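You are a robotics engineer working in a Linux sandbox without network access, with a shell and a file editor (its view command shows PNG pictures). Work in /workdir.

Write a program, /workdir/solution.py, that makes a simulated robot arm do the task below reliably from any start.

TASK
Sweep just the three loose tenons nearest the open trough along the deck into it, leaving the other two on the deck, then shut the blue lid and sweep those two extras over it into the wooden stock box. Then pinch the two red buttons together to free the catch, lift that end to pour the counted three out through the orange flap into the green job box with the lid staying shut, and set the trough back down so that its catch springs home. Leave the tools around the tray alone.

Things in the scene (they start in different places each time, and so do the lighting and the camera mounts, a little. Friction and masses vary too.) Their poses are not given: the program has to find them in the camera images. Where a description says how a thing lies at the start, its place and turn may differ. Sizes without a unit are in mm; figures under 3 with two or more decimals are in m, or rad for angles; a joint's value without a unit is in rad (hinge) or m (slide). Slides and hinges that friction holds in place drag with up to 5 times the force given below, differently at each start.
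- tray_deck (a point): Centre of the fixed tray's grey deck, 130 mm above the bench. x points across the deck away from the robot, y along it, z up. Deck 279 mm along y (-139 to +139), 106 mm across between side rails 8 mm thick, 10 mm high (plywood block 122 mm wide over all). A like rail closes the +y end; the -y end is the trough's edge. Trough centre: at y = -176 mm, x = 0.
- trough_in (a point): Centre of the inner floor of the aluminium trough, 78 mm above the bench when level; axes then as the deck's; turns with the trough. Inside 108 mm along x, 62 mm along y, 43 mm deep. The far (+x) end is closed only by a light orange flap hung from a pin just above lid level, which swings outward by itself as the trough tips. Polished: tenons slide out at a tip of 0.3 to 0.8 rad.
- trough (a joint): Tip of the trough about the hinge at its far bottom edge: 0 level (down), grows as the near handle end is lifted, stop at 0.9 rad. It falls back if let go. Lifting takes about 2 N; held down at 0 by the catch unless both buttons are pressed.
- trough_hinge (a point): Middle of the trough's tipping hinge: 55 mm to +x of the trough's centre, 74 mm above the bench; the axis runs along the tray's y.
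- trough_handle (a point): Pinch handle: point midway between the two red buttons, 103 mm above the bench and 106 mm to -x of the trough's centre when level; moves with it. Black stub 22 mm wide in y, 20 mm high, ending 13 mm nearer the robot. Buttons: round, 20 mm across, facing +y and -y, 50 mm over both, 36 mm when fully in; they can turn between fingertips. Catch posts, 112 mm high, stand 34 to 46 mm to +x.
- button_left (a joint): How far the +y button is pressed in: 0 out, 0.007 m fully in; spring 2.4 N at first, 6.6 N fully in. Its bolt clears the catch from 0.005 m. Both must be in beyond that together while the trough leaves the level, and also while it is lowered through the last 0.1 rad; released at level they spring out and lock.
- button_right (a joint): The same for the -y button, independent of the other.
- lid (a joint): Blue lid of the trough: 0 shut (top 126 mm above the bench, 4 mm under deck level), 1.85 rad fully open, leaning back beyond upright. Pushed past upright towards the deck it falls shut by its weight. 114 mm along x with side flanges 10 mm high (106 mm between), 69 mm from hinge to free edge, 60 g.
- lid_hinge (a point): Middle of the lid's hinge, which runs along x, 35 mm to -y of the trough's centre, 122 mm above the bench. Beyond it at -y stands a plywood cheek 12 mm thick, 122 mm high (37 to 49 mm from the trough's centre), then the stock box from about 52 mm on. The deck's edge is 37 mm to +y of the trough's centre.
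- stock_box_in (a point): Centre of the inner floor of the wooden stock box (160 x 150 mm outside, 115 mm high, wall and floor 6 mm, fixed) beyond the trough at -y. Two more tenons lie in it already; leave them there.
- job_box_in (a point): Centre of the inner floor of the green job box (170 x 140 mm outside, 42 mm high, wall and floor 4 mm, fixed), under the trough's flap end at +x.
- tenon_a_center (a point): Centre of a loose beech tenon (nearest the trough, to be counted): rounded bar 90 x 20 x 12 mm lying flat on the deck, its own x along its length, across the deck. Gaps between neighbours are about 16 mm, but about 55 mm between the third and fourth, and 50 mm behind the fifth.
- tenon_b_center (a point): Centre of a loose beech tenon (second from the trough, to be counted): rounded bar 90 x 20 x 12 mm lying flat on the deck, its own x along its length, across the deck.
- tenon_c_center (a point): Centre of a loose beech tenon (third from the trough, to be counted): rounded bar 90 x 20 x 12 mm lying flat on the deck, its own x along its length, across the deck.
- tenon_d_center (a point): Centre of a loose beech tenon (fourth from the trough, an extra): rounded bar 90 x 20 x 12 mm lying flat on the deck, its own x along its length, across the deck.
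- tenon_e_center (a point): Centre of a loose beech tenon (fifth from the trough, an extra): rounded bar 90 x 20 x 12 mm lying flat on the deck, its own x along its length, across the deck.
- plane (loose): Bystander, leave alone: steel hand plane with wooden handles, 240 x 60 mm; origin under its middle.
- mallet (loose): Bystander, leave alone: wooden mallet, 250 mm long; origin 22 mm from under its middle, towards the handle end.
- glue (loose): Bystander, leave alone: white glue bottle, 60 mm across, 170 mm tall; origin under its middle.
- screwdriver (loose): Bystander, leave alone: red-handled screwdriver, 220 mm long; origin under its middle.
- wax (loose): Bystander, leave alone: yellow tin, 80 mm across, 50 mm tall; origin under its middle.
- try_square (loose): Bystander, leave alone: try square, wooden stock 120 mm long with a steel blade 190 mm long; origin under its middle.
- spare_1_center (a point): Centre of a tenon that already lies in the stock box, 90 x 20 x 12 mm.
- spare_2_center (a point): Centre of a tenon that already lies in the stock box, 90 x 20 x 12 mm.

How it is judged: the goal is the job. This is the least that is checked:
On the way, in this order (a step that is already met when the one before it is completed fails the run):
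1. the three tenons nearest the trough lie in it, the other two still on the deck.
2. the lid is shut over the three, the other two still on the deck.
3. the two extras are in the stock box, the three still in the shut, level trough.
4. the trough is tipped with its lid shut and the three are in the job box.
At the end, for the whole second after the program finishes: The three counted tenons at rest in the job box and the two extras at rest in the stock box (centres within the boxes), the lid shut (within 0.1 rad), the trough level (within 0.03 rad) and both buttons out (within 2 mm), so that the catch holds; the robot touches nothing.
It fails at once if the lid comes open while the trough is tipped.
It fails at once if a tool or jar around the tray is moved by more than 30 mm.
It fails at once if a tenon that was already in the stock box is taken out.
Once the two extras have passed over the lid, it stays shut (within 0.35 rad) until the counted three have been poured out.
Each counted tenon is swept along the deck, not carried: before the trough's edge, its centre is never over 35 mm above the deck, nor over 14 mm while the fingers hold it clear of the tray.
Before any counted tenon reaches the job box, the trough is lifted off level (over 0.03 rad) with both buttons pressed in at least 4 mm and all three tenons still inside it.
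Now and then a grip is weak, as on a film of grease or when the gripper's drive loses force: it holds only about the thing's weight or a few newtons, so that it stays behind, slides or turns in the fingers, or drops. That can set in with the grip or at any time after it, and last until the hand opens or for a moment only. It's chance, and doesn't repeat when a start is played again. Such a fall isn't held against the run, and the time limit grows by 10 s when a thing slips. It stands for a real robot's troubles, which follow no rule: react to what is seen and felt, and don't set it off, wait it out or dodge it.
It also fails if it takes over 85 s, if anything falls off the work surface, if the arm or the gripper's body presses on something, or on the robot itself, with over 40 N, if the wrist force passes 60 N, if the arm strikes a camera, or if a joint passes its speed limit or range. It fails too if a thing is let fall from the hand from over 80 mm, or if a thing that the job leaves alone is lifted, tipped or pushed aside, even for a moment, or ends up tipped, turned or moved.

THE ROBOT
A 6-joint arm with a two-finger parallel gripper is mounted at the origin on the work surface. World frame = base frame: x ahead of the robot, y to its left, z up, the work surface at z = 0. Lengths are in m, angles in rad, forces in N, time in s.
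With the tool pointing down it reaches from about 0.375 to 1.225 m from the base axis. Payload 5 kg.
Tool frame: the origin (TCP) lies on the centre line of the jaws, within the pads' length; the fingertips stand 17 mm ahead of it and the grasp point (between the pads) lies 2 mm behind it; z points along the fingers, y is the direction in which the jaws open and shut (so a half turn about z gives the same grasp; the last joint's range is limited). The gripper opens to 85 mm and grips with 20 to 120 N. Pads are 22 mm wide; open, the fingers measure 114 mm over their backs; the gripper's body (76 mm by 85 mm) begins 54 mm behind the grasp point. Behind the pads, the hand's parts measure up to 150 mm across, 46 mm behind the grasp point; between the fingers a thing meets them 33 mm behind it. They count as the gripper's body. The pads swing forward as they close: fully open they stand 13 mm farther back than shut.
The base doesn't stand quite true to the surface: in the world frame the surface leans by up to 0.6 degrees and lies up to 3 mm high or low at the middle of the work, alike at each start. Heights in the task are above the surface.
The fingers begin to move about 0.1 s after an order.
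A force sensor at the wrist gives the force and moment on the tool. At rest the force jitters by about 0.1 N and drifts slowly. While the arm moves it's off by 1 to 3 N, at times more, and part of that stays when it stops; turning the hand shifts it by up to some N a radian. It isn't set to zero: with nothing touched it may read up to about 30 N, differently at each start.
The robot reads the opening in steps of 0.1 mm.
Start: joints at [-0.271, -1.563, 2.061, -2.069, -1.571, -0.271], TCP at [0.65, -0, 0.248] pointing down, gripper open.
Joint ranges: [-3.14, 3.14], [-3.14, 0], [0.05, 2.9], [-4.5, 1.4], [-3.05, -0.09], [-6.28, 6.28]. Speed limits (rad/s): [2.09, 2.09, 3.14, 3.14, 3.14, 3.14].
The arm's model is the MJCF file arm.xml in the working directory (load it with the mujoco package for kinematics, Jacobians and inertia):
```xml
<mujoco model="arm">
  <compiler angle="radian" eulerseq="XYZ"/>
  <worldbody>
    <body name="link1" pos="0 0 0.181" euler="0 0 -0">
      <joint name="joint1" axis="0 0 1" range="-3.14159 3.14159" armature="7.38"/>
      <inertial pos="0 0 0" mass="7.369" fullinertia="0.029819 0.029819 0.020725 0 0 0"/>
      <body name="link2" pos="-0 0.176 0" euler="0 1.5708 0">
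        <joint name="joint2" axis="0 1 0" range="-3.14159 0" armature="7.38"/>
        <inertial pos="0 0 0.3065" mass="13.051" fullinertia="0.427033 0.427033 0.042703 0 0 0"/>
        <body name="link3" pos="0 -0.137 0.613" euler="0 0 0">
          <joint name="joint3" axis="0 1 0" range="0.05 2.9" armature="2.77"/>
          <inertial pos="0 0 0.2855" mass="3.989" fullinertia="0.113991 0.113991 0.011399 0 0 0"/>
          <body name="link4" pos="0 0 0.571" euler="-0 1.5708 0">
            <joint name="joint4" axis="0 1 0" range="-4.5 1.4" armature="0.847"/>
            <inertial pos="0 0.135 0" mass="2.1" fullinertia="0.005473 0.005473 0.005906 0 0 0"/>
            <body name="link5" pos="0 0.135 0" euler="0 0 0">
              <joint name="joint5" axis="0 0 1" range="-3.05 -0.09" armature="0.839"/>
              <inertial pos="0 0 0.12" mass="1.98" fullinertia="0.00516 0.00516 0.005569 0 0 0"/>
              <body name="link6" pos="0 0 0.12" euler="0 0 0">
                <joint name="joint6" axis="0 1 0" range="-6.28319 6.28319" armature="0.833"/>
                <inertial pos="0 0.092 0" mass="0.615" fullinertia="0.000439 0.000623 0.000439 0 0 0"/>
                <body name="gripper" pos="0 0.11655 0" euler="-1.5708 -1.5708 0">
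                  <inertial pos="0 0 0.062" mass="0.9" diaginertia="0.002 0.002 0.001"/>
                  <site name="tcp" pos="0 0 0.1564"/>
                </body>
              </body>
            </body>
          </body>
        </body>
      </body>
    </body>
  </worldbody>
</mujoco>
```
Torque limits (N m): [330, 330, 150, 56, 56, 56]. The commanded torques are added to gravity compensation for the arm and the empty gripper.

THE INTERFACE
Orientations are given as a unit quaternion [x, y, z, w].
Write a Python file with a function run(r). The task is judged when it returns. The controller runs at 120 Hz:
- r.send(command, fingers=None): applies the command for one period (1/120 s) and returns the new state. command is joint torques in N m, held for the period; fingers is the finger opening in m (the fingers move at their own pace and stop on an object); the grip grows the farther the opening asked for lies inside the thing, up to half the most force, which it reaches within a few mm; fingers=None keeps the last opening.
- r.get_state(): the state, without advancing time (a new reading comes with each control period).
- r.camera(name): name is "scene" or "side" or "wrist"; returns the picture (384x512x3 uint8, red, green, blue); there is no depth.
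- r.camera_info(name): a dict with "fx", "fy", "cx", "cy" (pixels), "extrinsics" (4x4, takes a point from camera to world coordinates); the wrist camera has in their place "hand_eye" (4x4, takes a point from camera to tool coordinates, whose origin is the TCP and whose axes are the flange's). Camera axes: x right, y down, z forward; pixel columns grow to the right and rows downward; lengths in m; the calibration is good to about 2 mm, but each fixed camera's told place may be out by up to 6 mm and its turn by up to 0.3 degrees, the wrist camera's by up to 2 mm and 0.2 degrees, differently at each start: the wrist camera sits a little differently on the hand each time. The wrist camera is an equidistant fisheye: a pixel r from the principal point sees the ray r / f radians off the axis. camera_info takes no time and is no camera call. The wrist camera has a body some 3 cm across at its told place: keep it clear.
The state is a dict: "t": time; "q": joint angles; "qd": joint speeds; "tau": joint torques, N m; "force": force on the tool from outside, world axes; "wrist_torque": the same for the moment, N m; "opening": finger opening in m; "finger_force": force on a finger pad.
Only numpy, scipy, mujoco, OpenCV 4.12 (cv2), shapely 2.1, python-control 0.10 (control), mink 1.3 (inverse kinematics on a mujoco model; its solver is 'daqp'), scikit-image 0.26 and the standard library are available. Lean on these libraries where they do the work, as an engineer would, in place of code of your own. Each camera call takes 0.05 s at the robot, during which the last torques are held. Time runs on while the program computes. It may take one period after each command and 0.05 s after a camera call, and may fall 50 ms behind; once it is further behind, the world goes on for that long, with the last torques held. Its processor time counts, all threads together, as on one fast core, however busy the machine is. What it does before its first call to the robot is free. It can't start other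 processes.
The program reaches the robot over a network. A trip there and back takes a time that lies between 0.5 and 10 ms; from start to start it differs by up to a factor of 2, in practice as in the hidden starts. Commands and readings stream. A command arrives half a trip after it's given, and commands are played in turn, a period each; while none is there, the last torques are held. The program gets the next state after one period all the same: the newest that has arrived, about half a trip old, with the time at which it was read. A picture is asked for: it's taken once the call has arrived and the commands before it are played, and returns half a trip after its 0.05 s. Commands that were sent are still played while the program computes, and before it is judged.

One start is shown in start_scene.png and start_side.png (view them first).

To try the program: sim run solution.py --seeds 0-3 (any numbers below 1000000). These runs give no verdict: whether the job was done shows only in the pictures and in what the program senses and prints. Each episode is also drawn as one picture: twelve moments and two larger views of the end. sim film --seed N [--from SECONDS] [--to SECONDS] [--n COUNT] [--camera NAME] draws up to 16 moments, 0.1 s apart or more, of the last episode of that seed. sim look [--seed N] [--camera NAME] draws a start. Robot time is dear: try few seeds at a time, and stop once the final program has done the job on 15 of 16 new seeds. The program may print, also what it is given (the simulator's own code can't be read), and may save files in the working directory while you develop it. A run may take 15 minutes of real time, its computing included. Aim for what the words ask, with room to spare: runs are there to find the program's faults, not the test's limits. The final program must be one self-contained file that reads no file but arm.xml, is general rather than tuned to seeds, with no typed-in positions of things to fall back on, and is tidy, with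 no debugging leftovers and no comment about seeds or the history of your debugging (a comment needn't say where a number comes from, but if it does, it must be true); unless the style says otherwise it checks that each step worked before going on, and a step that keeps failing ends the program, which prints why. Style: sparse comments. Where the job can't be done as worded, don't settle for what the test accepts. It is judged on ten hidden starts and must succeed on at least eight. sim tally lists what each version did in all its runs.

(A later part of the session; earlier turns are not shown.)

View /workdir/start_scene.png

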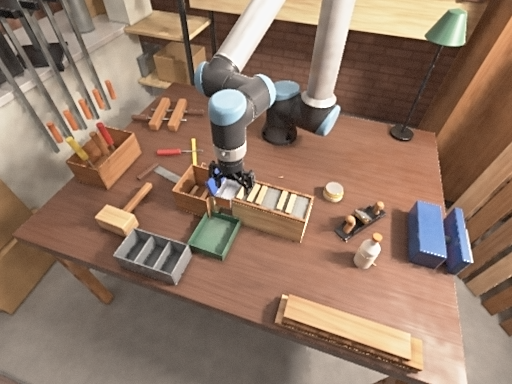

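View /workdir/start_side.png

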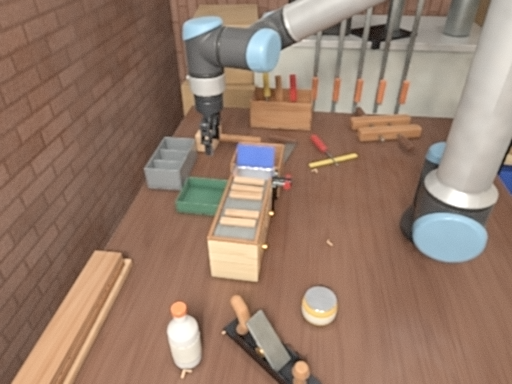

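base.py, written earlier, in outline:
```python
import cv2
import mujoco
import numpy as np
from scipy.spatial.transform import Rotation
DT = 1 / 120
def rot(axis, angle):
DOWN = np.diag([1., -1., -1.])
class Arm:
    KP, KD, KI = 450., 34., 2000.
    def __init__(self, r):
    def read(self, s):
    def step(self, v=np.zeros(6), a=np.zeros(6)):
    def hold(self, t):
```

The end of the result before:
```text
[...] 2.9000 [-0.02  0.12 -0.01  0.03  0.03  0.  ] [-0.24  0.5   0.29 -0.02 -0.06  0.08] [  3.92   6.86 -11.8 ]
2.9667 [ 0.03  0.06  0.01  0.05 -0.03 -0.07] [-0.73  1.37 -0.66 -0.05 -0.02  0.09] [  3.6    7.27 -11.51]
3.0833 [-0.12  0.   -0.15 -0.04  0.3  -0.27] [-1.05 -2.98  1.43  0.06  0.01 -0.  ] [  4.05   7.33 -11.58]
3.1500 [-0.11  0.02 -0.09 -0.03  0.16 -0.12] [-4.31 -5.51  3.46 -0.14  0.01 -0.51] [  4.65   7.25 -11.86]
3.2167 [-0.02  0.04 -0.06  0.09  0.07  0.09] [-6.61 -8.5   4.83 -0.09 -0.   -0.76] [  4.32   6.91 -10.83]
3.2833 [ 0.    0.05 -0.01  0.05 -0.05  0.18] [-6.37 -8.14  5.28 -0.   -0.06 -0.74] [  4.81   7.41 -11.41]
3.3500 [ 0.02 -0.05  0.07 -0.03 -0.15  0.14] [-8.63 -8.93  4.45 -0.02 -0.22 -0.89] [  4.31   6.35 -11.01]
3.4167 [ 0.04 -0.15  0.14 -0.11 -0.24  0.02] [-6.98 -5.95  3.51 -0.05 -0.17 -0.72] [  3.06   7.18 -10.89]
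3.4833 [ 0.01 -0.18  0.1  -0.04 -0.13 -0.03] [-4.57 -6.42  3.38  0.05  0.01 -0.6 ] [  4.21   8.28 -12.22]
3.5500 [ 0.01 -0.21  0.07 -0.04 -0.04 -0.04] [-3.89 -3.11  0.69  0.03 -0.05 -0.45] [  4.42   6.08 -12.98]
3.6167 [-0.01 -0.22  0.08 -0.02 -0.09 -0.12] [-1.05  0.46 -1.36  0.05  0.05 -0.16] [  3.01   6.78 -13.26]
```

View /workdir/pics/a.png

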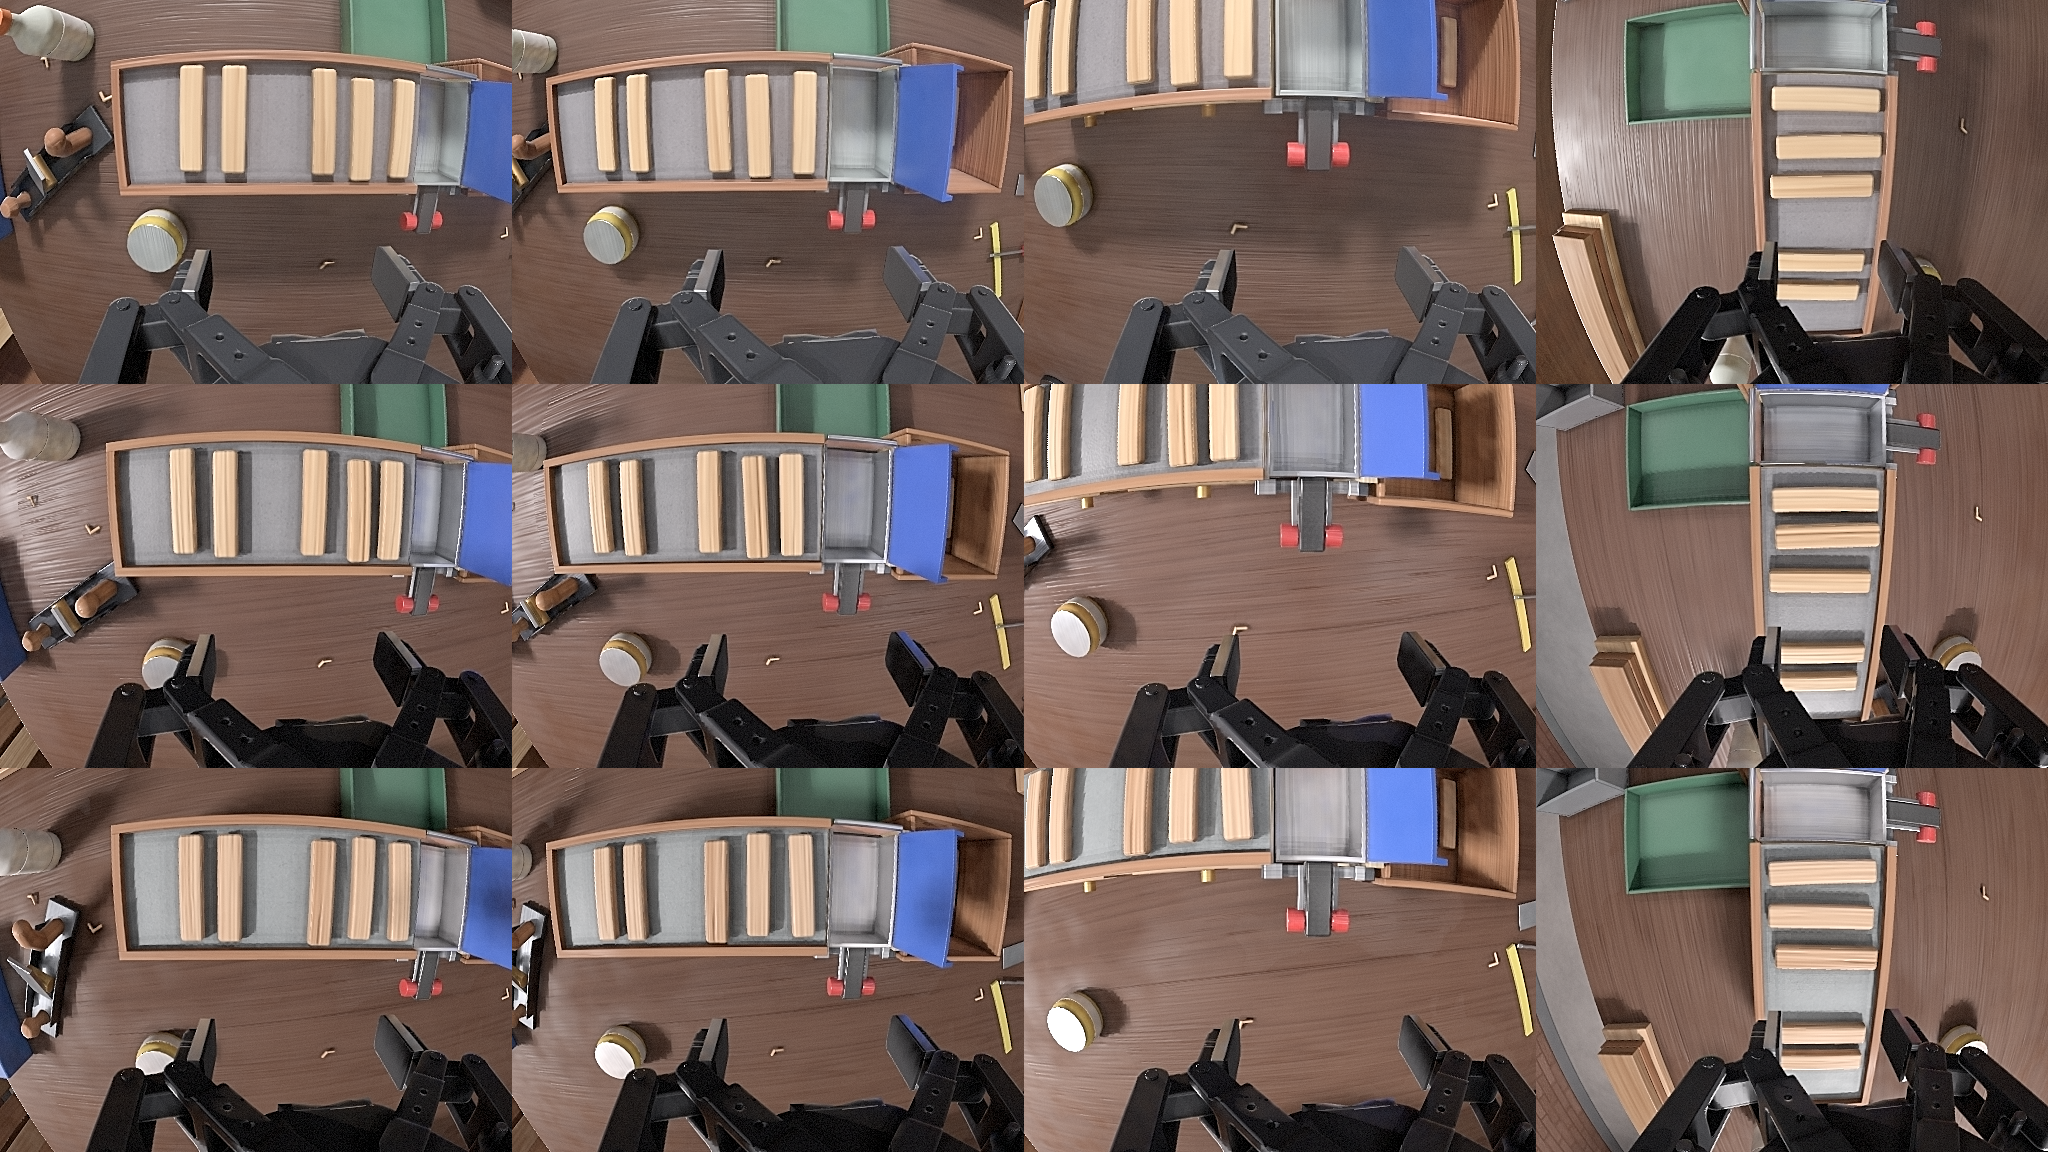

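```bash
cd /workdir; cat > vis.py <<'E'
from base import *
class View:
    def __init__(self, image, info, p, R):
        self.image = image
        self.f = np.array([info["fx"], info["fy"]])
        self.c = np.array([info["cx"], info["cy"]])
        H = np.asarray(info["hand_eye"])
        self.o, self.R = p + R @ H[:3, 3], R @ H[:3, :3]
    def project(self, P):
        c = (P - self.o) @ self.R
        rho = np.hypot(c[..., 0], c[..., 1]) + 1e-12
        return c[..., :2] * (np.arctan2(rho, c[..., 2]) / rho)[..., None] * self.f + self.c
    def rays(self, px):
        xy = (np.atleast_2d(px) - self.c) / self.f
        th = np.linalg.norm(xy, axis=1)
        return np.c_[xy * np.sinc(th / np.pi)[:, None], np.cos(th)] @ self.R.T
    def on_plane(self, px, z):
        d = self.rays(px)
        return self.o + d * ((z - self.o[2]) / d[:, 2:])
    def sample(self, P):
        return cv2.remap(self.image, self.project(P).astype(np.float32), None, cv2.INTER_LINEAR)
def coarse(v):
    m=cv2.inRange(cv2.cvtColor(v.image,cv2.COLOR_RGB2HSV),(50,50,25),(90,255,255))
    c=max(cv2.findContours(m,0,1)[0],key=cv2.contourArea)[:,0].astype(float)
    ce,sz,an=cv2.minAreaRect((v.on_plane(c,.042)[:,:2]*1000).astype('f4'))
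    yaw=np.radians((an+45)%90-45);R=rot('z',yaw)
    return np.r_[np.array(ce)/1000,0]+R@[-.145,0,0],R
E
cat > v2.py <<'E'
from vis import *
import pickle,glob
np.set_printoptions(precision=4,suppress=True)
rows=[]
for f in sorted(glob.glob('data/sv_*')):
    ci,v,log=pickle.load(open(f,'rb'));V=[View(x[0],ci,x[1],x[2]) for x in v]
    O,R=coarse(V[0])
    X,Y=np.meshgrid(np.arange(.1,-.15,-.0007),np.arange(.36,-.1,-.0007),indexing='ij')
    P=np.stack([X,Y,X*0+.14],-1)@R.T+O
    rows.append(np.hstack([V[i].sample(P) for i in (1,2,4)]))
    A=np.zeros((3,3));b=np.zeros(3)
    for w in V[1:5]:
        h=cv2.cvtColor(w.image,cv2.COLOR_RGB2HSV)
        m=(((h[...,0]<4)|(h[...,0]>170))&(h[...,1]>120)&(h[...,2]>70)).astype('u1')
        n,l,st,ce=cv2.connectedComponentsWithStats(m)
        q=(w.on_plane(ce,.103)-O)@R
        k=[i for i in range(1,n) if st[i,4]>30 and np.hypot(q[i,0]+.106,q[i,1])<.05]
        print(q[k].ravel(),st[k,4],q[k].mean(0))
        d=w.rays(ce[k].mean(0))[0];N=np.eye(3)-np.outer(d,d);A+=N;b+=N@w.o
    print('tri',(np.linalg.solve(A,b)-O)@R)
cv2.imwrite('pics/a.png',np.vstack(rows)[...,::-1])
cv2.imwrite('pics/b.png',cv2.resize(np.vstack([V[3].image[:190,170:512],V[4].image[:120,170:512]]),None,fx=4,fy=4,interpolation=cv2.INTER_CUBIC)[...,::-1])
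E
python v2.py
```

View /workdir/pics/a.png

View /workdir/pics/b.png

```text
[-0.116  -0.0361  0.103  -0.1161  0.0077  0.103 ] [117 225] [-0.116  -0.0142  0.103 ]
[-0.1169  0.0082  0.103  -0.1166 -0.0309  0.103 ] [210 144] [-0.1168 -0.0114  0.103 ]
[-0.1191  0.0088  0.103  -0.1081  0.008   0.103  -0.116  -0.0302  0.103 ] [258  44 345] [-0.1144 -0.0045  0.103 ]
[-0.1142 -0.0326  0.103  -0.1063  0.0078  0.103  -0.1166  0.0078  0.103 ] [205  40 144] [-0.1124 -0.0057  0.103 ]
tri [-0.1103 -0.0045  0.115 ]
[-0.113   0.0145  0.103  -0.1129 -0.0292  0.103 ] [234  93] [-0.1129 -0.0074  0.103 ]
[-0.1128  0.0141  0.103  -0.109  -0.0257  0.103  -0.1189 -0.0257  0.103 ] [214  85  42] [-0.1136 -0.0124  0.103 ]
[-0.1127  0.0133  0.103  -0.113  -0.024   0.103 ] [323 316] [-0.1129 -0.0054  0.103 ]
[-0.1123 -0.023   0.103  -0.1123  0.0151  0.103 ] [180 197] [-0.1123 -0.004   0.103 ]
tri [-0.1117 -0.0059  0.1062]
[-0.1134  0.0088  0.103  -0.1142 -0.0352  0.103 ] [263 122] [-0.1138 -0.0132  0.103 ]
[-0.1141  0.0076  0.103  -0.1146 -0.0316  0.103 ] [210 154] [-0.1143 -0.012   0.103 ]
[-0.1132  0.0077  0.103  -0.114  -0.0293  0.103 ] [370 314] [-0.1136 -0.0108  0.103 ]
[-0.1131 -0.0292  0.103  -0.1126  0.009   0.103 ] [195 216] [-0.1128 -0.0101  0.103 ]
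tri [-0.1126 -0.0102  0.1057]
```

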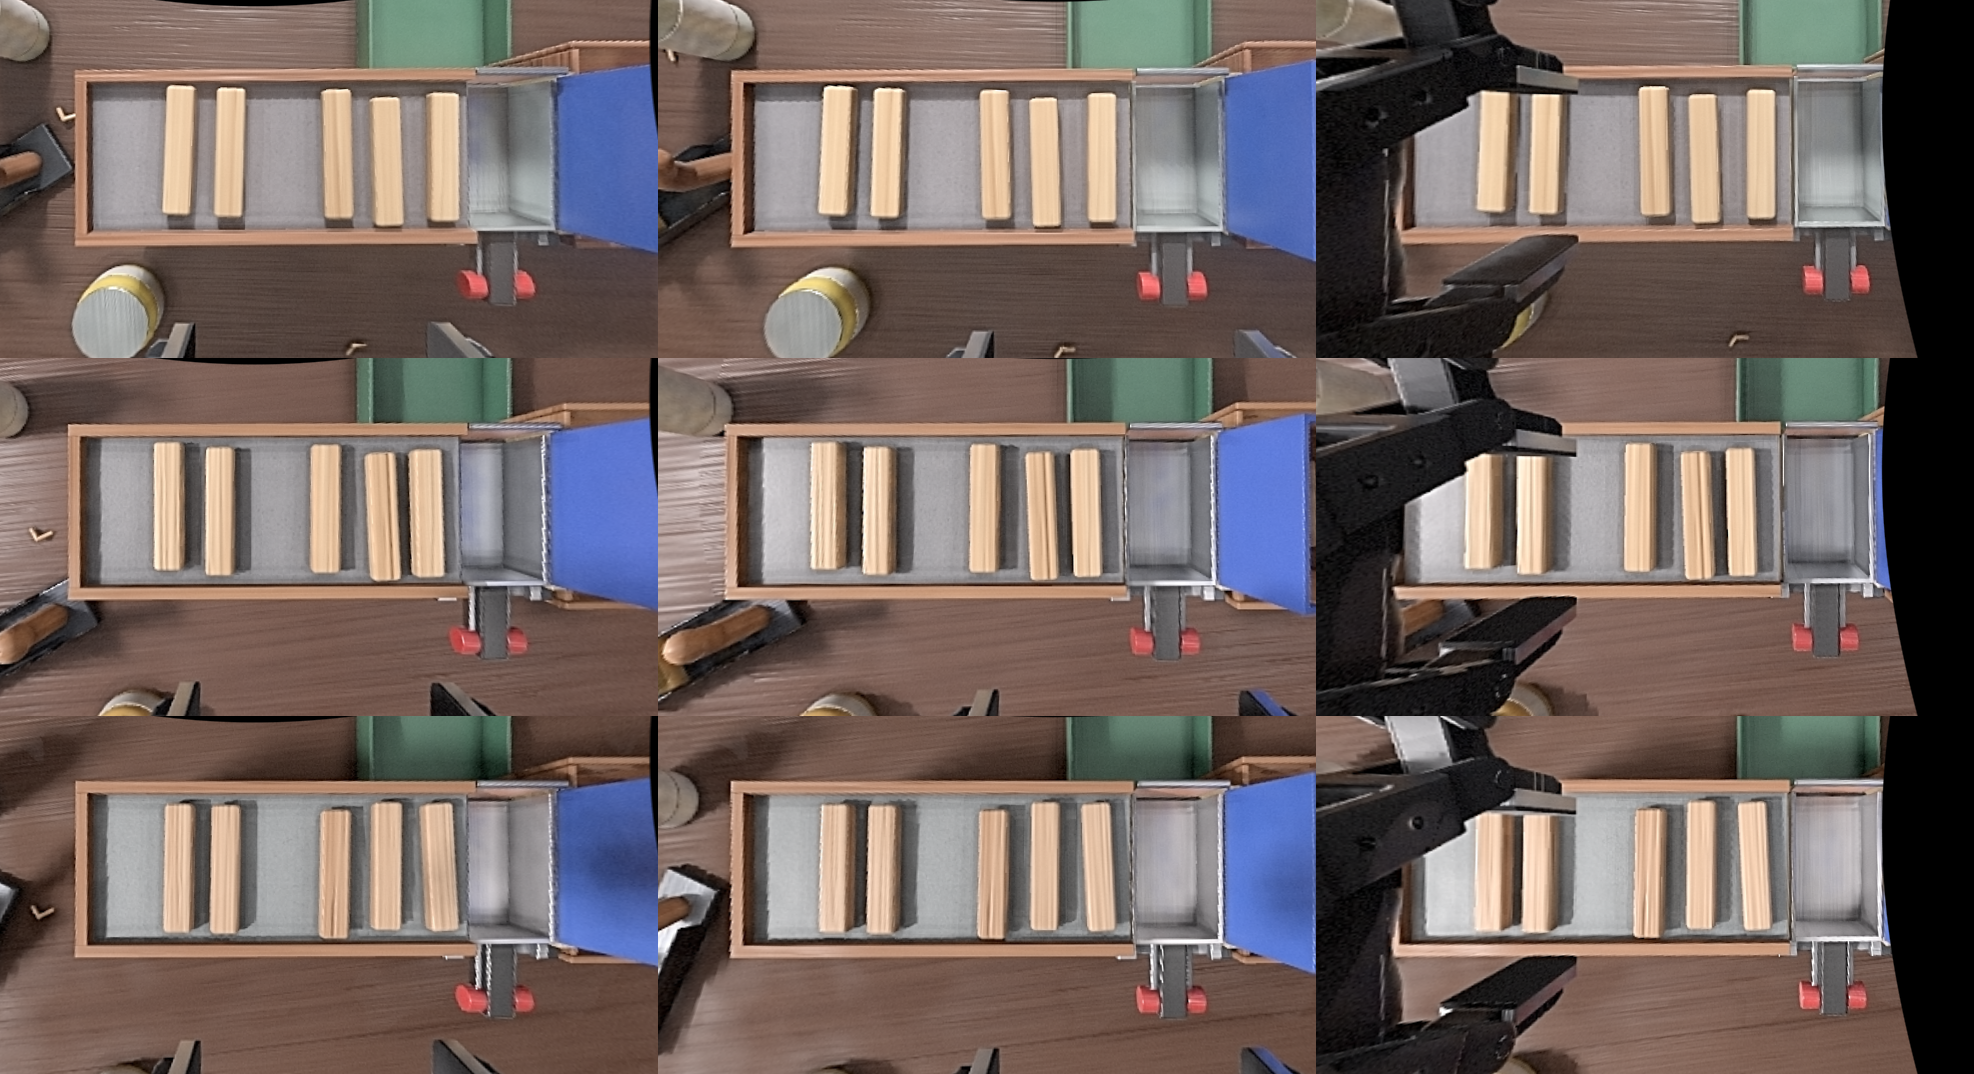

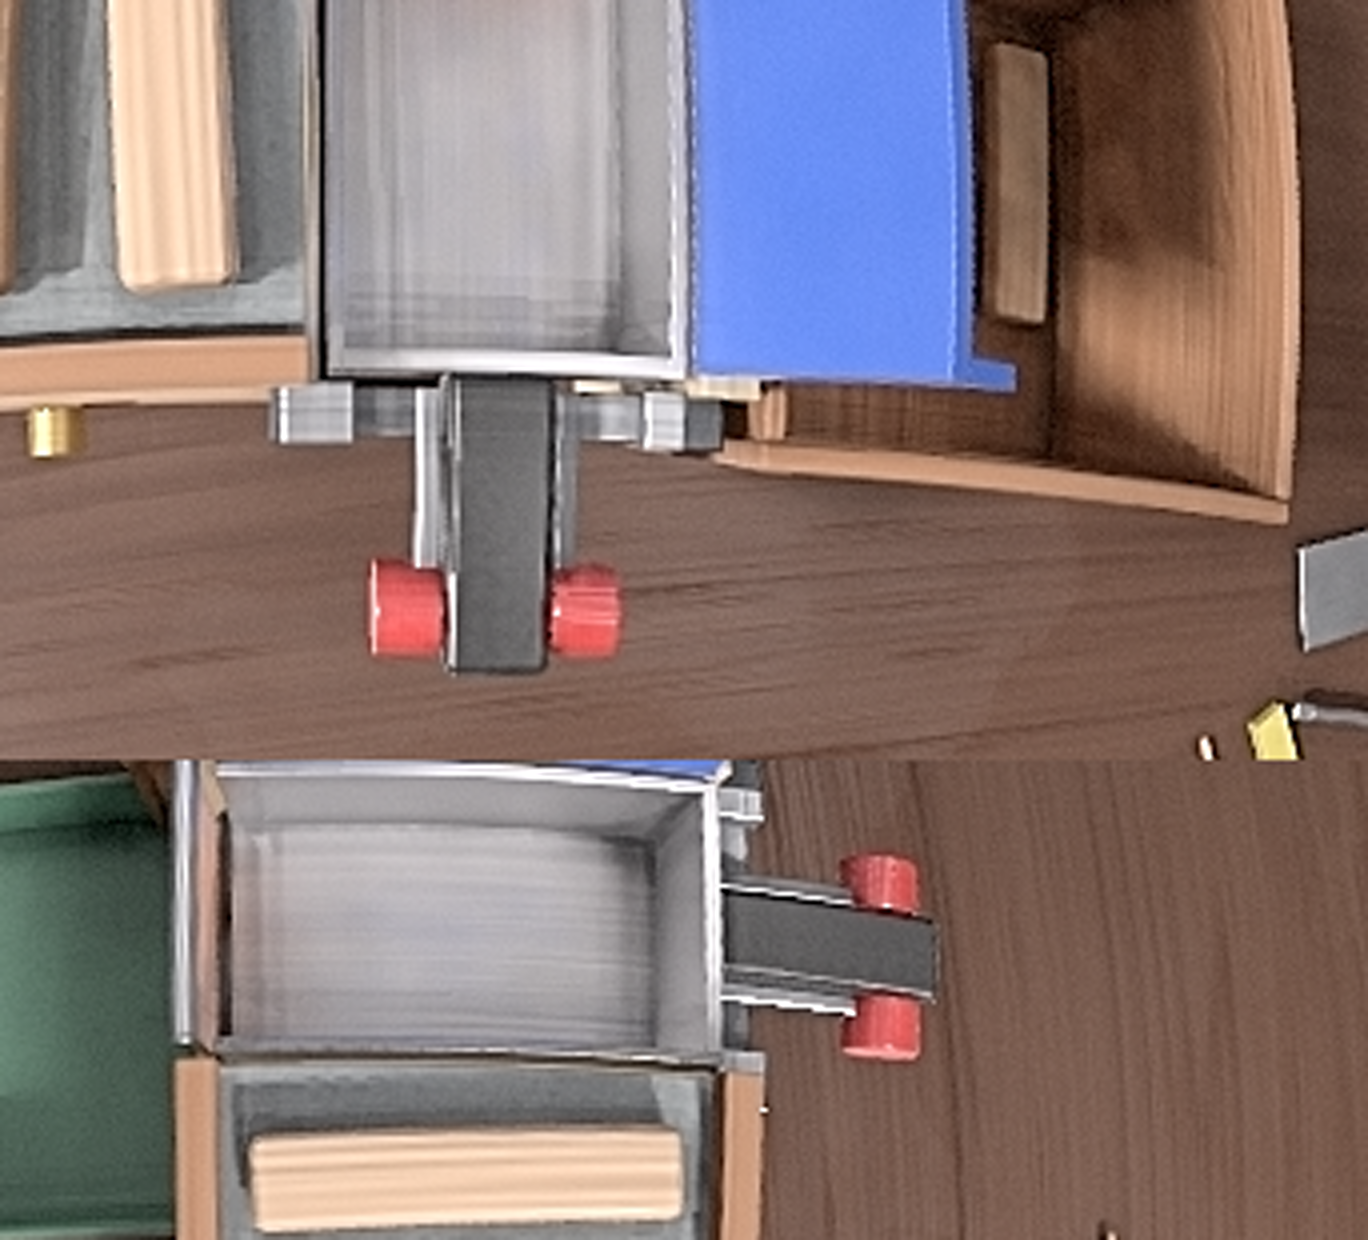

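```bash
cd /workdir; cat > solution.py <<'E'
"""Count three tenons into the trough, clear the extras over its lid, and pour the three out.

The tray frame has its origin on the bench under the trough's centre and the deck's axes.
"""
import cv2
import mujoco
import numpy as np
from scipy.ndimage import gaussian_filter1d
from scipy.optimize import least_squares
from scipy.spatial.transform import Rotation

DT = 1 / 120

DECK_Z, DECK_EDGE, DECK_END = 0.130, 0.037, 0.315
RAIL_X, RAIL_Z, RAIL_WIDTH = 0.057, 0.140, 0.008
TROUGH_FLOOR, LID_Z, CHEEK_Z, CHEEK_END = 0.078, 0.126, 0.122, -0.049
HINGE = np.array([0.055, 0, 0.074])
HANDLE = np.array([-0.106, 0, 0.103])
JOB_BOX = np.array([0.170, 0.140, 0.042])
JOB_BOX_X = 0.150
TENON = np.array([0.090, 0.020, 0.012])

OPEN, RAKE, AROUND_BUTTONS, PINCH = 0.085, 0.050, 0.070, 0.029
HELD_MIN, HELD_MAX = 0.032, 0.039  # openings with both buttons pressed home
RAKE_TIP = 0.014  # fingertips ahead of the TCP at the raking opening
PAD_HALF = 0.011
SKIM = 0.003
TRAVEL_Z = 0.235
POUR_TILT = 0.86

# Tool orientations in the tray frame: the jaws open along the deck or across it.
ALONG = np.diag([1.0, -1.0, -1.0])
ACROSS = Rotation.from_euler("z", -np.pi / 2).as_matrix() @ ALONG

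OVER_HANDLE = ((-0.100, -0.022, 0.235), ALONG)
OVER_DECK = ((-0.070, 0.140, 0.250), ALONG)
OVER_TROUGH = ((0.020, 0.100, 0.260), ACROSS)
OVER_STOCK = ((0.020, -0.040, 0.260), ACROSS)
OVER_JOB_BOX = ((0.085, -0.022, 0.215), ALONG)


class StepFailed(Exception):
    pass


def turn(rotvec):
    return Rotation.from_rotvec(rotvec).as_matrix()


def ease(u):
    return u ** 3 * (10 - 15 * u + 6 * u * u)


class Frame:
    def __init__(self, origin, R):
        self.origin, self.R = origin, R

    def world(self, p):
        return np.asarray(p) @ self.R.T + self.origin

    def local(self, p):
        return (p - self.origin) @ self.R


class Arm:
    """Computed-torque servo that follows a goal pose of the TCP."""
    KP, KD, KI = 450.0, 34.0, 2000.0

    def __init__(self, r):
        self.model = mujoco.MjModel.from_xml_path("arm.xml")
        self.model.opt.gravity[:] = 0
        self.data = mujoco.MjData(self.model)
        self.r = r
        self.J = np.zeros((6, 6))
        self.integral = np.zeros(6)
        self.fingers = OPEN
        state = r.get_state()
        self.raw_force = self.zero_force = np.array(state["force"])
        self.read(state)
        self.p_goal, self.R_goal = self.p, self.R

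    def read(self, state):
        m, d = self.model, self.data
        d.qpos[:], d.qvel[:] = state["q"], state["qd"]
        mujoco.mj_forward(m, d)
        mujoco.mj_jacSite(m, d, self.J[:3], self.J[3:], 0)
        self.p, self.R = d.site_xpos[0].copy(), d.site_xmat[0].reshape(3, 3).copy()
        self.opening = state["opening"]
        self.raw_force = self.raw_force + 0.35 * (state["force"] - self.raw_force)

    @property
    def force(self):
        return self.raw_force - self.zero_force

    def tare(self):
        self.hold(0.15)
        self.zero_force = self.raw_force

    def step(self, velocity=(0,) * 6, accel=(0,) * 6):
        error = np.r_[self.p_goal - self.p, Rotation.from_matrix(self.R_goal @ self.R.T).as_rotvec()]
        e, v, a = np.linalg.solve(self.J, np.c_[error, velocity, accel]).T
        self.integral = np.clip(self.integral + self.KI * DT * e, -1, 1)
        qdd = a + self.KP * e + self.KD * (v - self.data.qvel) + self.integral
        tau = np.zeros(6)
        mujoco.mj_mulM(self.model, self.data, tau, qdd)
        self.read(self.r.send(tau + self.data.qfrc_bias, self.fingers))

    def hold(self, seconds):
        for _ in range(round(seconds / DT)):
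            self.step()

    def set_opening(self, opening):
        self.fingers = opening
        for _ in range(round(1.5 / DT)):
            if abs(self.opening - opening) < 0.002:
                return
            self.step()
        raise StepFailed("the fingers do not reach the opening asked for")

    def move(self, p, R, speed, max_force):
        """Straight move; stops and returns False if it meets more than max_force."""
        p0, R0, force0 = self.p_goal, self.R_goal, self.force
        d = np.r_[p - p0, Rotation.from_matrix(R @ R0.T).as_rotvec()]
        length, angle = np.linalg.norm(d[:3]), np.linalg.norm(d[3:])
        n = round(max(length / speed, 2 * np.sqrt(length), angle / 1.05, 0.2) / DT)
        T = n * DT
        for u in np.arange(1, n + 1) / n:
            self.p_goal, self.R_goal = p0 + ease(u) * d[:3], turn(ease(u) * d[3:]) @ R0
            self.step(d * 30 * (u * (1 - u)) ** 2 / T, d * 60 * u * (1 - u) * (1 - 2 * u) / T ** 2)
            if np.linalg.norm(self.force - force0) > max_force:
                self.p_goal = self.p - 0.003 * d[:3] / max(length, 0.003)
                self.hold(0.3)
                return False
        return True

    def touch_down(self, depth):
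        """Creeps down and returns the TCP at first contact, or None if there is none."""
        self.tare()
        velocity = np.array([0, 0, -0.012, 0, 0, 0])
        for _ in range(round(depth / -velocity[2] / DT)):
            self.p_goal = self.p_goal + DT * velocity[:3]
            self.step(velocity)
            if self.force[2] > 4:
                contact = self.p
                self.p_goal = contact + [0, 0, 0.001]
                self.hold(0.1)
                return contact
        return None


class View:
    """A picture from the fisheye wrist camera and the pose it was taken from."""

    def __init__(self, image, info, tool, mount_error):
        self.image, self.tool = image, tool
        self.focal = np.array([info["fx"], info["fy"]])
        self.centre = np.array([info["cx"], info["cy"]])
        hand_eye = np.asarray(info["hand_eye"])
        self.eye = Frame(tool.world(hand_eye[:3, 3] + mount_error), tool.R @ hand_eye[:3, :3])

    def project(self, points):
        c = self.eye.local(points)
        rho = np.hypot(c[..., 0], c[..., 1]) + 1e-12
        return c[..., :2] * (np.arctan2(rho, c[..., 2]) / rho)[..., None] * self.focal + self.centre

    def rays(self, pixels):
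        xy = (np.atleast_2d(pixels) - self.centre) / self.focal
        theta = np.linalg.norm(xy, axis=1)
        return np.c_[xy * np.sinc(theta / np.pi)[:, None], np.cos(theta)] @ self.eye.R.T

    def on_plane(self, pixels, frame, z, mount_error=(0, 0, 0)):
        eye = frame.local(self.eye.origin + self.tool.R @ mount_error)
        d = self.rays(pixels) @ frame.R
        return eye + d * (z - eye[2]) / d[:, 2:]

    def sees(self, point):
        """True inside the part of the picture that the fingers never cover."""
        u, v = self.project(point)
        return 15 < u < self.image.shape[1] - 15 and 12 < v < 232

    def sample(self, points):
        pixels = self.project(points).astype(np.float32)
        return cv2.remap(self.image, pixels, None, cv2.INTER_LINEAR).astype(np.float32)

    def top_view(self, frame, xs, ys, z):
        """A level patch at 1 mm a pixel, rows along x and columns along y."""
        X, Y = np.meshgrid(np.arange(*xs, 0.001), np.arange(*ys, 0.001), indexing="ij")
        patch = self.sample(frame.world(np.stack([X, Y, np.full_like(X, z)], -1)))
        return cv2.GaussianBlur(patch, (0, 0), 0.8)


def channels(image):
    return np.moveaxis(image.astype(np.float32), -1, 0)


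def is_wood(image):
    r, g, b = channels(image)
    mask = (r - b > 0.085 * (r + b)) & (r > g) & (r > 45)
    return cv2.morphologyEx(mask.astype(np.uint8), cv2.MORPH_OPEN, np.ones((5, 5), np.uint8))


def is_blue(image):
    r, g, b = channels(image)
    return (b > 1.25 * r + 10) & (b > 1.1 * g)


def is_red(image):
    r, g, b = channels(image)
    return (r > 1.55 * g) & (r - g > 40) & (g - b < 0.18 * (r - g))


def rough_tray(view):
    """Tray frame to a centimetre or two, from the rim of the green job box."""
    mask = cv2.inRange(cv2.cvtColor(view.image, cv2.COLOR_RGB2HSV), (50, 50, 25), (90, 255, 255))
    bench = Frame(np.zeros(3), np.eye(3))
    for outline in cv2.findContours(mask, cv2.RETR_EXTERNAL, cv2.CHAIN_APPROX_NONE)[0]:
        if len(outline) < 150:
            continue
        rim = view.on_plane(outline[:, 0], bench, JOB_BOX[2])
        centre, size, angle = cv2.minAreaRect((1000 * rim[:, :2]).astype(np.float32))
        if np.allclose(np.sort(size)[::-1] / 1000, JOB_BOX[:2], atol=0.025):
            R = turn([0, 0, np.radians((angle + 45) % 90 - 45)])
            return Frame(np.r_[centre, 0] / 1000 - R[:, 0] * JOB_BOX_X, R)
    return None


def find_buttons(view, tray):
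    """Pixels of the -y and the +y button."""
    mask = is_red(cv2.GaussianBlur(view.image, (0, 0), 0.8)).astype(np.uint8)
    mask = cv2.morphologyEx(mask, cv2.MORPH_CLOSE, np.ones((5, 5), np.uint8))
    found = []
    for outline in cv2.findContours(mask, cv2.RETR_EXTERNAL, cv2.CHAIN_APPROX_NONE)[0]:
        m = cv2.moments(cv2.convexHull(outline))
        if m["m00"] > 35:
            pixel = (m["m10"] / m["m00"], m["m01"] / m["m00"])
            dx, dy, _ = view.on_plane(pixel, tray, HANDLE[2])[0] - HANDLE
            if abs(dx) < 0.03 and abs(dy) < 0.06:
                found.append((m["m00"], dy, pixel))
    if len(found) < 2:
        raise StepFailed("the two red buttons cannot be seen")
    return np.array([f[2] for f in sorted(sorted(found)[-2:], key=lambda f: f[1])])


def find_rails(view, tray, search):
    """Pixels on the rails' centre lines, each with the tray axis it fixes and its value there."""
    spots = [(0, (x, y)) for x in (-RAIL_X, RAIL_X) for y in np.arange(0.055, 0.305, 0.02)]
    spots += [(1, (x, DECK_END + RAIL_WIDTH / 2)) for x in (-0.036, -0.012, 0.012, 0.036)]
    pitch = 0.00025
    width = round(RAIL_WIDTH / pitch)
    across = np.arange(-search - RAIL_WIDTH / 2, search + RAIL_WIDTH / 2, pitch)
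    along = np.linspace(-0.008, 0.008, 9)
    pixels, axes, values = [], [], []
    for axis, xy in spots:
        spot, normal, tangent = np.r_[xy, RAIL_Z], np.eye(3)[axis], np.eye(3)[1 - axis]
        if not view.sees(tray.world(spot)):
            continue
        strip = spot + across[:, None] * normal + along[:, None, None] * tangent
        r, _, b = channels(view.sample(tray.world(strip)).mean(0))
        slope = gaussian_filter1d(r - b, 2, order=1)
        score = np.maximum(slope[:-width], 0) * np.maximum(-slope[width:], 0)
        pixels.append(view.project(tray.world(spot + across[score.argmax() + width // 2] * normal)))
        axes.append(axis)
        values.append(spot[axis])
    return np.array(pixels), np.array(axes), np.array(values)


def fit_tray(views, tray, search):
    """Fits the tray frame and the camera's mounting error to the rails and the buttons."""
    rails = [find_rails(v, tray, search) for v in views]
    buttons = find_buttons(views[0], tray)

    def unpack(x):
        return Frame(tray.world(x[:3]), tray.R @ turn(x[3:6])), np.r_[x[6:], 0]

    def residuals(x):
        frame, mount = unpack(x)
        out = [np.choose(axes, v.on_plane(pixels, frame, RAIL_Z, mount).T) - values
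               for v, (pixels, axes, values) in zip(views, rails)]
        out.append(2 * (views[0].on_plane(buttons, frame, HANDLE[2], mount).mean(0) - HANDLE)[:2])
        return 1000 * np.concatenate(out + [0.08 * frame.R[2, :2], 0.3 * mount[:2]])

    fit = least_squares(residuals, np.zeros(8), loss="soft_l1", f_scale=0.5, x_scale=0.01, ftol=1e-4)
    return *unpack(fit.x), np.mean(np.abs(fit.fun) < 1.5)


def tenon_spans(view, tray, ys):
    """The (front, back) in y of every tenon lying across the track, nearest the stock box first."""
    wood = is_wood(view.top_view(tray, (-0.036, 0.036), ys, DECK_Z + 0.008))
    _, _, stats, _ = cv2.connectedComponentsWithStats(wood)
    spans = []
    for left, _, width, _, area in sorted(stats[1:].tolist()):
        count = round(0.001 * area / len(wood) / (1.1 * TENON[1]))
        edges = ys[0] + 0.001 * np.linspace(left, left + width, count + 1)
        spans += zip(edges[:-1], edges[1:])
    return spans


def wood_cover(view, tray, xs, ys, z):
    """Area of wood in a patch, in tenons lying flat."""
    return is_wood(view.top_view(tray, xs, ys, z)).sum() * 1e-6 / (TENON[0] * TENON[1])


def locate_buttons(views, tray):
    """Both buttons in the tray frame, by triangulation."""
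    A, b = np.zeros((2, 3, 3)), np.zeros((2, 3, 1))
    for view in views:
        d = view.rays(find_buttons(view, tray))
        off_ray = np.eye(3) - d[:, :, None] * d[:, None, :]
        A += off_ray
        b += off_ray @ view.eye.origin[:, None]
    return tray.local(np.linalg.solve(A, b)[..., 0])


def handle_at(tilt):
    return HINGE + turn([0, tilt, 0]) @ (HANDLE - HINGE)


def tilt_of(point):
    x, _, z = point - HINGE
    x0, _, z0 = HANDLE - HINGE
    return np.arctan2(z, -x) - np.arctan2(z0, -x0)


class Job:
    def __init__(self, r):
        self.arm = Arm(r)
        self.r = r
        self.camera_info = r.camera_info("wrist")
        self.mount_error = np.zeros(3)
        self.tray = None
        self.buttons_home = None
        self.deck_touch = DECK_Z + RAKE_TIP  # TCP heights with the fingertips on deck and lid
        self.lid_touch = LID_Z + RAKE_TIP

    @property
    def here(self):
        return self.tray.local(self.arm.p_goal)

    def try_move(self, p, R=None, speed=0.22, max_force=15):
        R = self.arm.R_goal if R is None else self.tray.R @ R
        return self.arm.move(self.tray.world(p), R, speed, max_force)

    def move(self, p, R=None, speed=0.22):
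        if not self.try_move(p, R, speed, max_force=22):
            raise StepFailed("the hand met something in its way")

    def rise(self, z=TRAVEL_Z):
        if self.here[2] < z - 0.001:
            self.move(np.r_[self.here[:2], z])

    def snap(self):
        self.arm.hold(0.12)
        tool = Frame(self.arm.p, self.arm.R)
        view = View(self.r.camera("wrist"), self.camera_info, tool, self.mount_error)
        self.arm.hold(0.04)
        return view

    def look(self, station):
        self.rise(0.215)
        self.move(*station)
        return self.snap()

    def touch(self, y, expected):
        """TCP height at which the raking fingertips land at y, or None if not near the expected."""
        self.move((0, y, expected + 0.03), ACROSS)
        self.arm.set_opening(RAKE)
        if not self.try_move((0, y, expected + 0.005), speed=0.04, max_force=8):
            return None
        contact = self.arm.touch_down(0.012)
        return None if contact is None else self.tray.local(contact)[2]

    def survey(self):
        for _ in range(3):
            self.tray = rough_tray(self.snap())
            if self.tray is not None:
                break
            self.arm.move(self.arm.p_goal + [0, 0, 0.05], self.arm.R_goal, 0.2, 22)
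        else:
            raise StepFailed("the green job box cannot be found")
        for _ in range(2):
            self.mount_error = np.zeros(3)
            views = [self.look(station) for station in (OVER_HANDLE, OVER_DECK, OVER_TROUGH)]
            handle = views[0].on_plane(find_buttons(views[0], self.tray), self.tray, HANDLE[2]).mean(0)
            self.tray = Frame(self.tray.world(handle - HANDLE), self.tray.R)
            for search in (0.012, 0.004):
                self.tray, self.mount_error, agreement = fit_tray(views, self.tray, search)
                self.arm.hold(0.1)
            spans = tenon_spans(views[1], self.tray, (DECK_EDGE, DECK_END - 0.006))
            if agreement > 0.75 and len(spans) == 5:
                self.buttons_home = locate_buttons(views[:2], self.tray) + ALONG @ self.mount_error
                return spans
        raise StepFailed("the tray with its five tenons cannot be made out")

    def lower_rake(self, y):
        self.arm.fingers = RAKE
        height = self.touch(y, self.deck_touch)
        if height is None:
            raise StepFailed("the fingertips did not find the deck behind the tenons")
        self.deck_touch = height
        self.move((0, y, height + SKIM))

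    def sweep_counted(self, spans):
        gap = (spans[2][1] + spans[3][0]) / 2
        for _ in range(3):
            self.lower_rake(gap)
            self.try_move((0, DECK_EDGE - 0.008, self.deck_touch + SKIM), speed=0.06)
            view = self.look(OVER_TROUGH)
            inside = wood_cover(view, self.tray, (-0.048, 0.048), (-0.03, 0.03), TROUGH_FLOOR + 0.02)
            if inside > 0.8 and not tenon_spans(view, self.tray, (DECK_EDGE - 0.004, gap)):
                return
        raise StepFailed("the three tenons did not drop into the trough")

    def lid_covers_trough(self, view):
        return is_blue(view.top_view(self.tray, (-0.045, 0.045), (-0.025, 0.028), LID_Z)).mean() > 0.8

    def shut_lid(self):
        push_z = 0.166 + RAKE_TIP
        for _ in range(3):
            self.move((0, -0.085, TRAVEL_Z))
            self.move((0, -0.085, push_z))
            self.try_move((0, -0.018, push_z), speed=0.06)
            if self.lid_covers_trough(self.look(OVER_TROUGH)):
                height = self.touch(0.015, self.deck_touch + LID_Z - DECK_Z)
                if height is not None and height < self.deck_touch:
                    self.lid_touch = height
                    return
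                self.rise()
        raise StepFailed("the lid does not shut")

    def sweep_extras(self, spans):
        behind = (spans[4][1] + DECK_END) / 2
        over_lid = self.lid_touch + SKIM
        for _ in range(3):
            self.rise(self.deck_touch + 0.035)
            self.lower_rake(behind)
            path = [(0, DECK_EDGE - PAD_HALF - 0.005, over_lid + DECK_Z - LID_Z),
                    (0, 0, over_lid),
                    (0, CHEEK_END - 0.015, over_lid)]
            through = all(self.try_move(p, speed=0.075) for p in path)
            view = self.look(OVER_STOCK)
            view = self.look(OVER_TROUGH)
            if through and self.lid_covers_trough(view) and not tenon_spans(view, self.tray, (DECK_EDGE, 0.17)):
                return
        raise StepFailed("the two extras did not go into the stock box")

    def holding(self):
        return HELD_MIN < self.arm.opening < HELD_MAX

    def give_way(self, direction):
        """Goal shift for one period that relieves the force along a tray direction."""
        push = self.arm.force @ self.tray.R @ direction
        return direction * (push - np.clip(push, -2, 2)) * 0.0008 * DT

    def pinch(self, tilt):
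        arm, target = self.arm, handle_at(tilt)
        arm.fingers = AROUND_BUTTONS
        self.move(target + [0, 0, 0.07], ALONG)
        arm.set_opening(AROUND_BUTTONS)
        if not self.try_move(target - [0, 0, 0.003], speed=0.08, max_force=10):
            return False
        arm.tare()
        for opening in np.r_[np.linspace(0.056, PINCH, 70), np.full(50, PINCH)]:
            arm.fingers = opening
            arm.p_goal = self.tray.world(self.here + self.give_way(np.array([0, 1, 0])))
            arm.step()
        return self.holding()

    def swing(self, start, end, seconds, stop):
        """Carries the handle round the hinge until stop(resisting force); returns the tilt reached."""
        arm, tilt = self.arm, start
        offset = self.here - handle_at(start)
        n = round(seconds / DT)
        for u in np.arange(1, n + 1) / n:
            before = handle_at(tilt)
            tilt = start + (end - start) * ease(u)
            point = handle_at(tilt)
            radial = (point - HINGE) / np.linalg.norm(point - HINGE)
            offset += self.give_way(radial) + self.give_way(np.array([0, 1, 0]))
            arm.p_goal = self.tray.world(point + offset)
            arm.step(np.r_[self.tray.R @ (point - before) / DT, 0, 0, 0])
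            ahead = np.sign(end - start) * np.array([radial[2], 0, -radial[0]])
            if stop(-arm.force @ self.tray.R @ ahead):
                arm.p_goal = arm.p
                break
        return tilt

    def tip(self, tilt):
        tilt = self.swing(tilt, POUR_TILT, 3.0, lambda load: load > 14 or not self.holding())
        for _ in range(round(1.0 / DT)):
            if tilt < 0.3 or not self.holding():
                break
            self.arm.step()
        return tilt

    def set_down(self, tilt):
        def stop(load):
            return load > 6 or self.arm.opening < HELD_MIN

        if tilt > 0.2:
            tilt = self.swing(tilt, 0.14, 0.5 + 1.5 * tilt, stop)
        self.swing(tilt, -0.04, 1.0 + 4 * max(tilt, 0), stop)

    def inspect_catch(self):
        """The trough's tilt, and whether it is level with both buttons out."""
        views = [self.look(OVER_DECK), self.look(OVER_HANDLE)]
        shift = locate_buttons(views, self.tray) - self.buttons_home
        tilt = tilt_of(HANDLE + shift.mean(0))
        if not self.lid_covers_trough(views[1]):
            raise StepFailed("the lid has come open")
        return max(tilt, 0), tilt < 0.03 and np.abs(shift[:, 1]).max() < 0.001

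    def pour(self):
        tilt, poured = 0.0, False
        for _ in range(4):
            if self.pinch(tilt):
                self.set_down(tilt if poured else self.tip(tilt))
            self.arm.set_opening(AROUND_BUTTONS)
            view = self.look(OVER_JOB_BOX)
            poured = wood_cover(view, self.tray, (0.075, 0.23), (-0.06, 0.06), 0.02) > 2.3
            tilt, latched = self.inspect_catch()
            if poured and latched:
                return
        raise StepFailed("the catch did not spring home" if poured else "three tenons are not seen in the job box")


def run(r):
    cv2.setNumThreads(1)
    job = Job(r)
    try:
        spans = job.survey()
        job.sweep_counted(spans)
        job.shut_lid()
        job.sweep_extras(spans)
        job.pour()
        print("Done: three tenons poured, two in stock, lid shut, catch home.")
    except StepFailed as reason:
        print("Stopped:", reason)
    job.arm.hold(0.3)
E
cat > hooks.py <<'E'

import pickle, time
np.set_printoptions(precision=4,suppress=True,linewidth=200)
_L=[];_V=[];_T=[0]
def _trace(owner,name,fmt=lambda x:x):
    f=getattr(owner,name) if owner else globals()[name]
    def g(*a,**k):
        o=f(*a,**k); print('%.2f'%_T[0],name,fmt(o)); return o
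    if owner: setattr(owner,name,g)
    else: globals()[name]=g
_trace(None,'fit_tray',lambda o:(o[0].origin,np.degrees(Rotation.from_matrix(o[0].R).as_euler('zyx')),o[1],round(o[2],2)))
_trace(None,'tenon_spans',lambda o:np.array(o).ravel())
_trace(None,'locate_buttons',lambda o:o.ravel())
for n in ('wood_cover','pile_size','new_wood'):
    if n in globals(): _trace(None,n)
for n in ('touch','pinch','swing','inspect_catch','lid_covers_trough'): _trace(Job,n)
_read=Arm.read
def _r(self,s):
    _read(self,s);_T[0]=s['t'];_L.append(np.r_[s['t'],self.p,self.force,s['opening'],s['finger_force'],getattr(self,'p_goal',self.p)])
Arm.read=_r
_snap=Job.snap
def _s(self):
    v=_snap(self);_V.append((_T[0],v.image,v.tool.origin,v.tool.R,self.mount_error));_T.append(self);return v
Job.snap=_s
_run=run
def run(r):
    key=int(abs(r.get_state()['force'][0])*1e4);print('key',key)
    try:_run(r)
    finally:
        j=_T[-1];pickle.dump((j.camera_info,_V,np.array(_L),j.tray.origin,j.tray.R),open('data/run_%d.pkl'%key,'wb'))
E
cat > t1.py <<'E'
from solution import *
import pickle,glob,time
np.set_printoptions(precision=4,suppress=True,linewidth=200)
for f in sorted(glob.glob('data/sv_*')):
    ci,v,log=pickle.load(open(f,'rb'));V=[View(x[0],ci,Frame(x[1],x[2]),np.zeros(3)) for x in v]
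    tray=rough_tray(V[0]);views=[V[3],V[1],V[4]]
    h=views[0].on_plane(find_buttons(views[0],tray),tray,.103).mean(0);print(h)
    tray=Frame(tray.world(h-HANDLE),tray.R)
    for s in (.012,.004):
        t=time.process_time();tray,m,ag=fit_tray(views,tray,s);print(tray.origin,np.degrees(Rotation.from_matrix(tray.R).as_euler('zyx')),m,ag,time.process_time()-t)
    print(np.ravel(tenon_spans(V[1],tray,(.037,.309))),locate_buttons(views[:2],tray).ravel())
    p=V[1].top_view(tray,(-.036,.036),(.037,.309),.138);r,g,b=channels(p);print(np.percentile((r-b)/(r+b),[1,10,30,50,55,60,65,70,80,99]))
E
python t1.py
```

```text
[-0.11   -0.0111  0.103 ]
[ 0.527   0.0111 -0.0016] [1.8567 0.0326 0.0512] [0.0012 0.0012 0.    ] 0.9833333333333333 0.02298011600000005
[ 0.5271  0.0111 -0.0015] [1.8901 0.0423 0.0173] [0.0011 0.0011 0.    ] 0.9833333333333333 0.02048917699999997
[0.052 0.078 0.091 0.118 0.127 0.152 0.203 0.228 0.238 0.264] [-0.105  -0.0126  0.1133 -0.1069  0.0238  0.1064]
[-0.0366  0.0034  0.0142  0.0479  0.0828  0.1209  0.1467  0.1592  0.1673  0.1995]
[-0.108  -0.0052  0.103 ]
[ 0.5418 -0.0157 -0.0011] [-5.2833  0.3202  0.0355] [0.0005 0.0005 0.    ] 0.9827586206896551 0.02148566900000004
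[ 0.5416 -0.0157 -0.0011] [-5.2929  0.4006  0.0415] [0.0004 0.0004 0.    ] 0.9833333333333333 0.016188021000000052
[0.057  0.0767 0.0767 0.0963 0.0963 0.116  0.13   0.155  0.205  0.229  0.24   0.265 ] [-0.1048 -0.0116  0.1126 -0.107   0.0247  0.1034]
[-0.0778 -0.0018  0.0033  0.0464  0.0941  0.131   0.1545  0.1612  0.1709  0.2335]
[-0.1084 -0.0106  0.103 ]
[ 0.5527 -0.02   -0.0004] [-6.5316  0.5153  0.0886] [0.0005 0.0005 0.    ] 0.9833333333333333 0.02264525599999989
[ 0.5526 -0.0198 -0.0006] [-6.5394  0.5764  0.0893] [0.0005 0.0005 0.    ] 0.9833333333333333 0.01683240499999994
[0.053 0.082 0.092 0.118 0.129 0.154 0.207 0.232 0.239 0.263] [-0.1053 -0.012   0.1112 -0.1073  0.0244  0.1024]
[-0.0232 -0.0085 -0.0052  0.0297  0.0799  0.1264  0.1461  0.1558  0.1644  0.2148]
```

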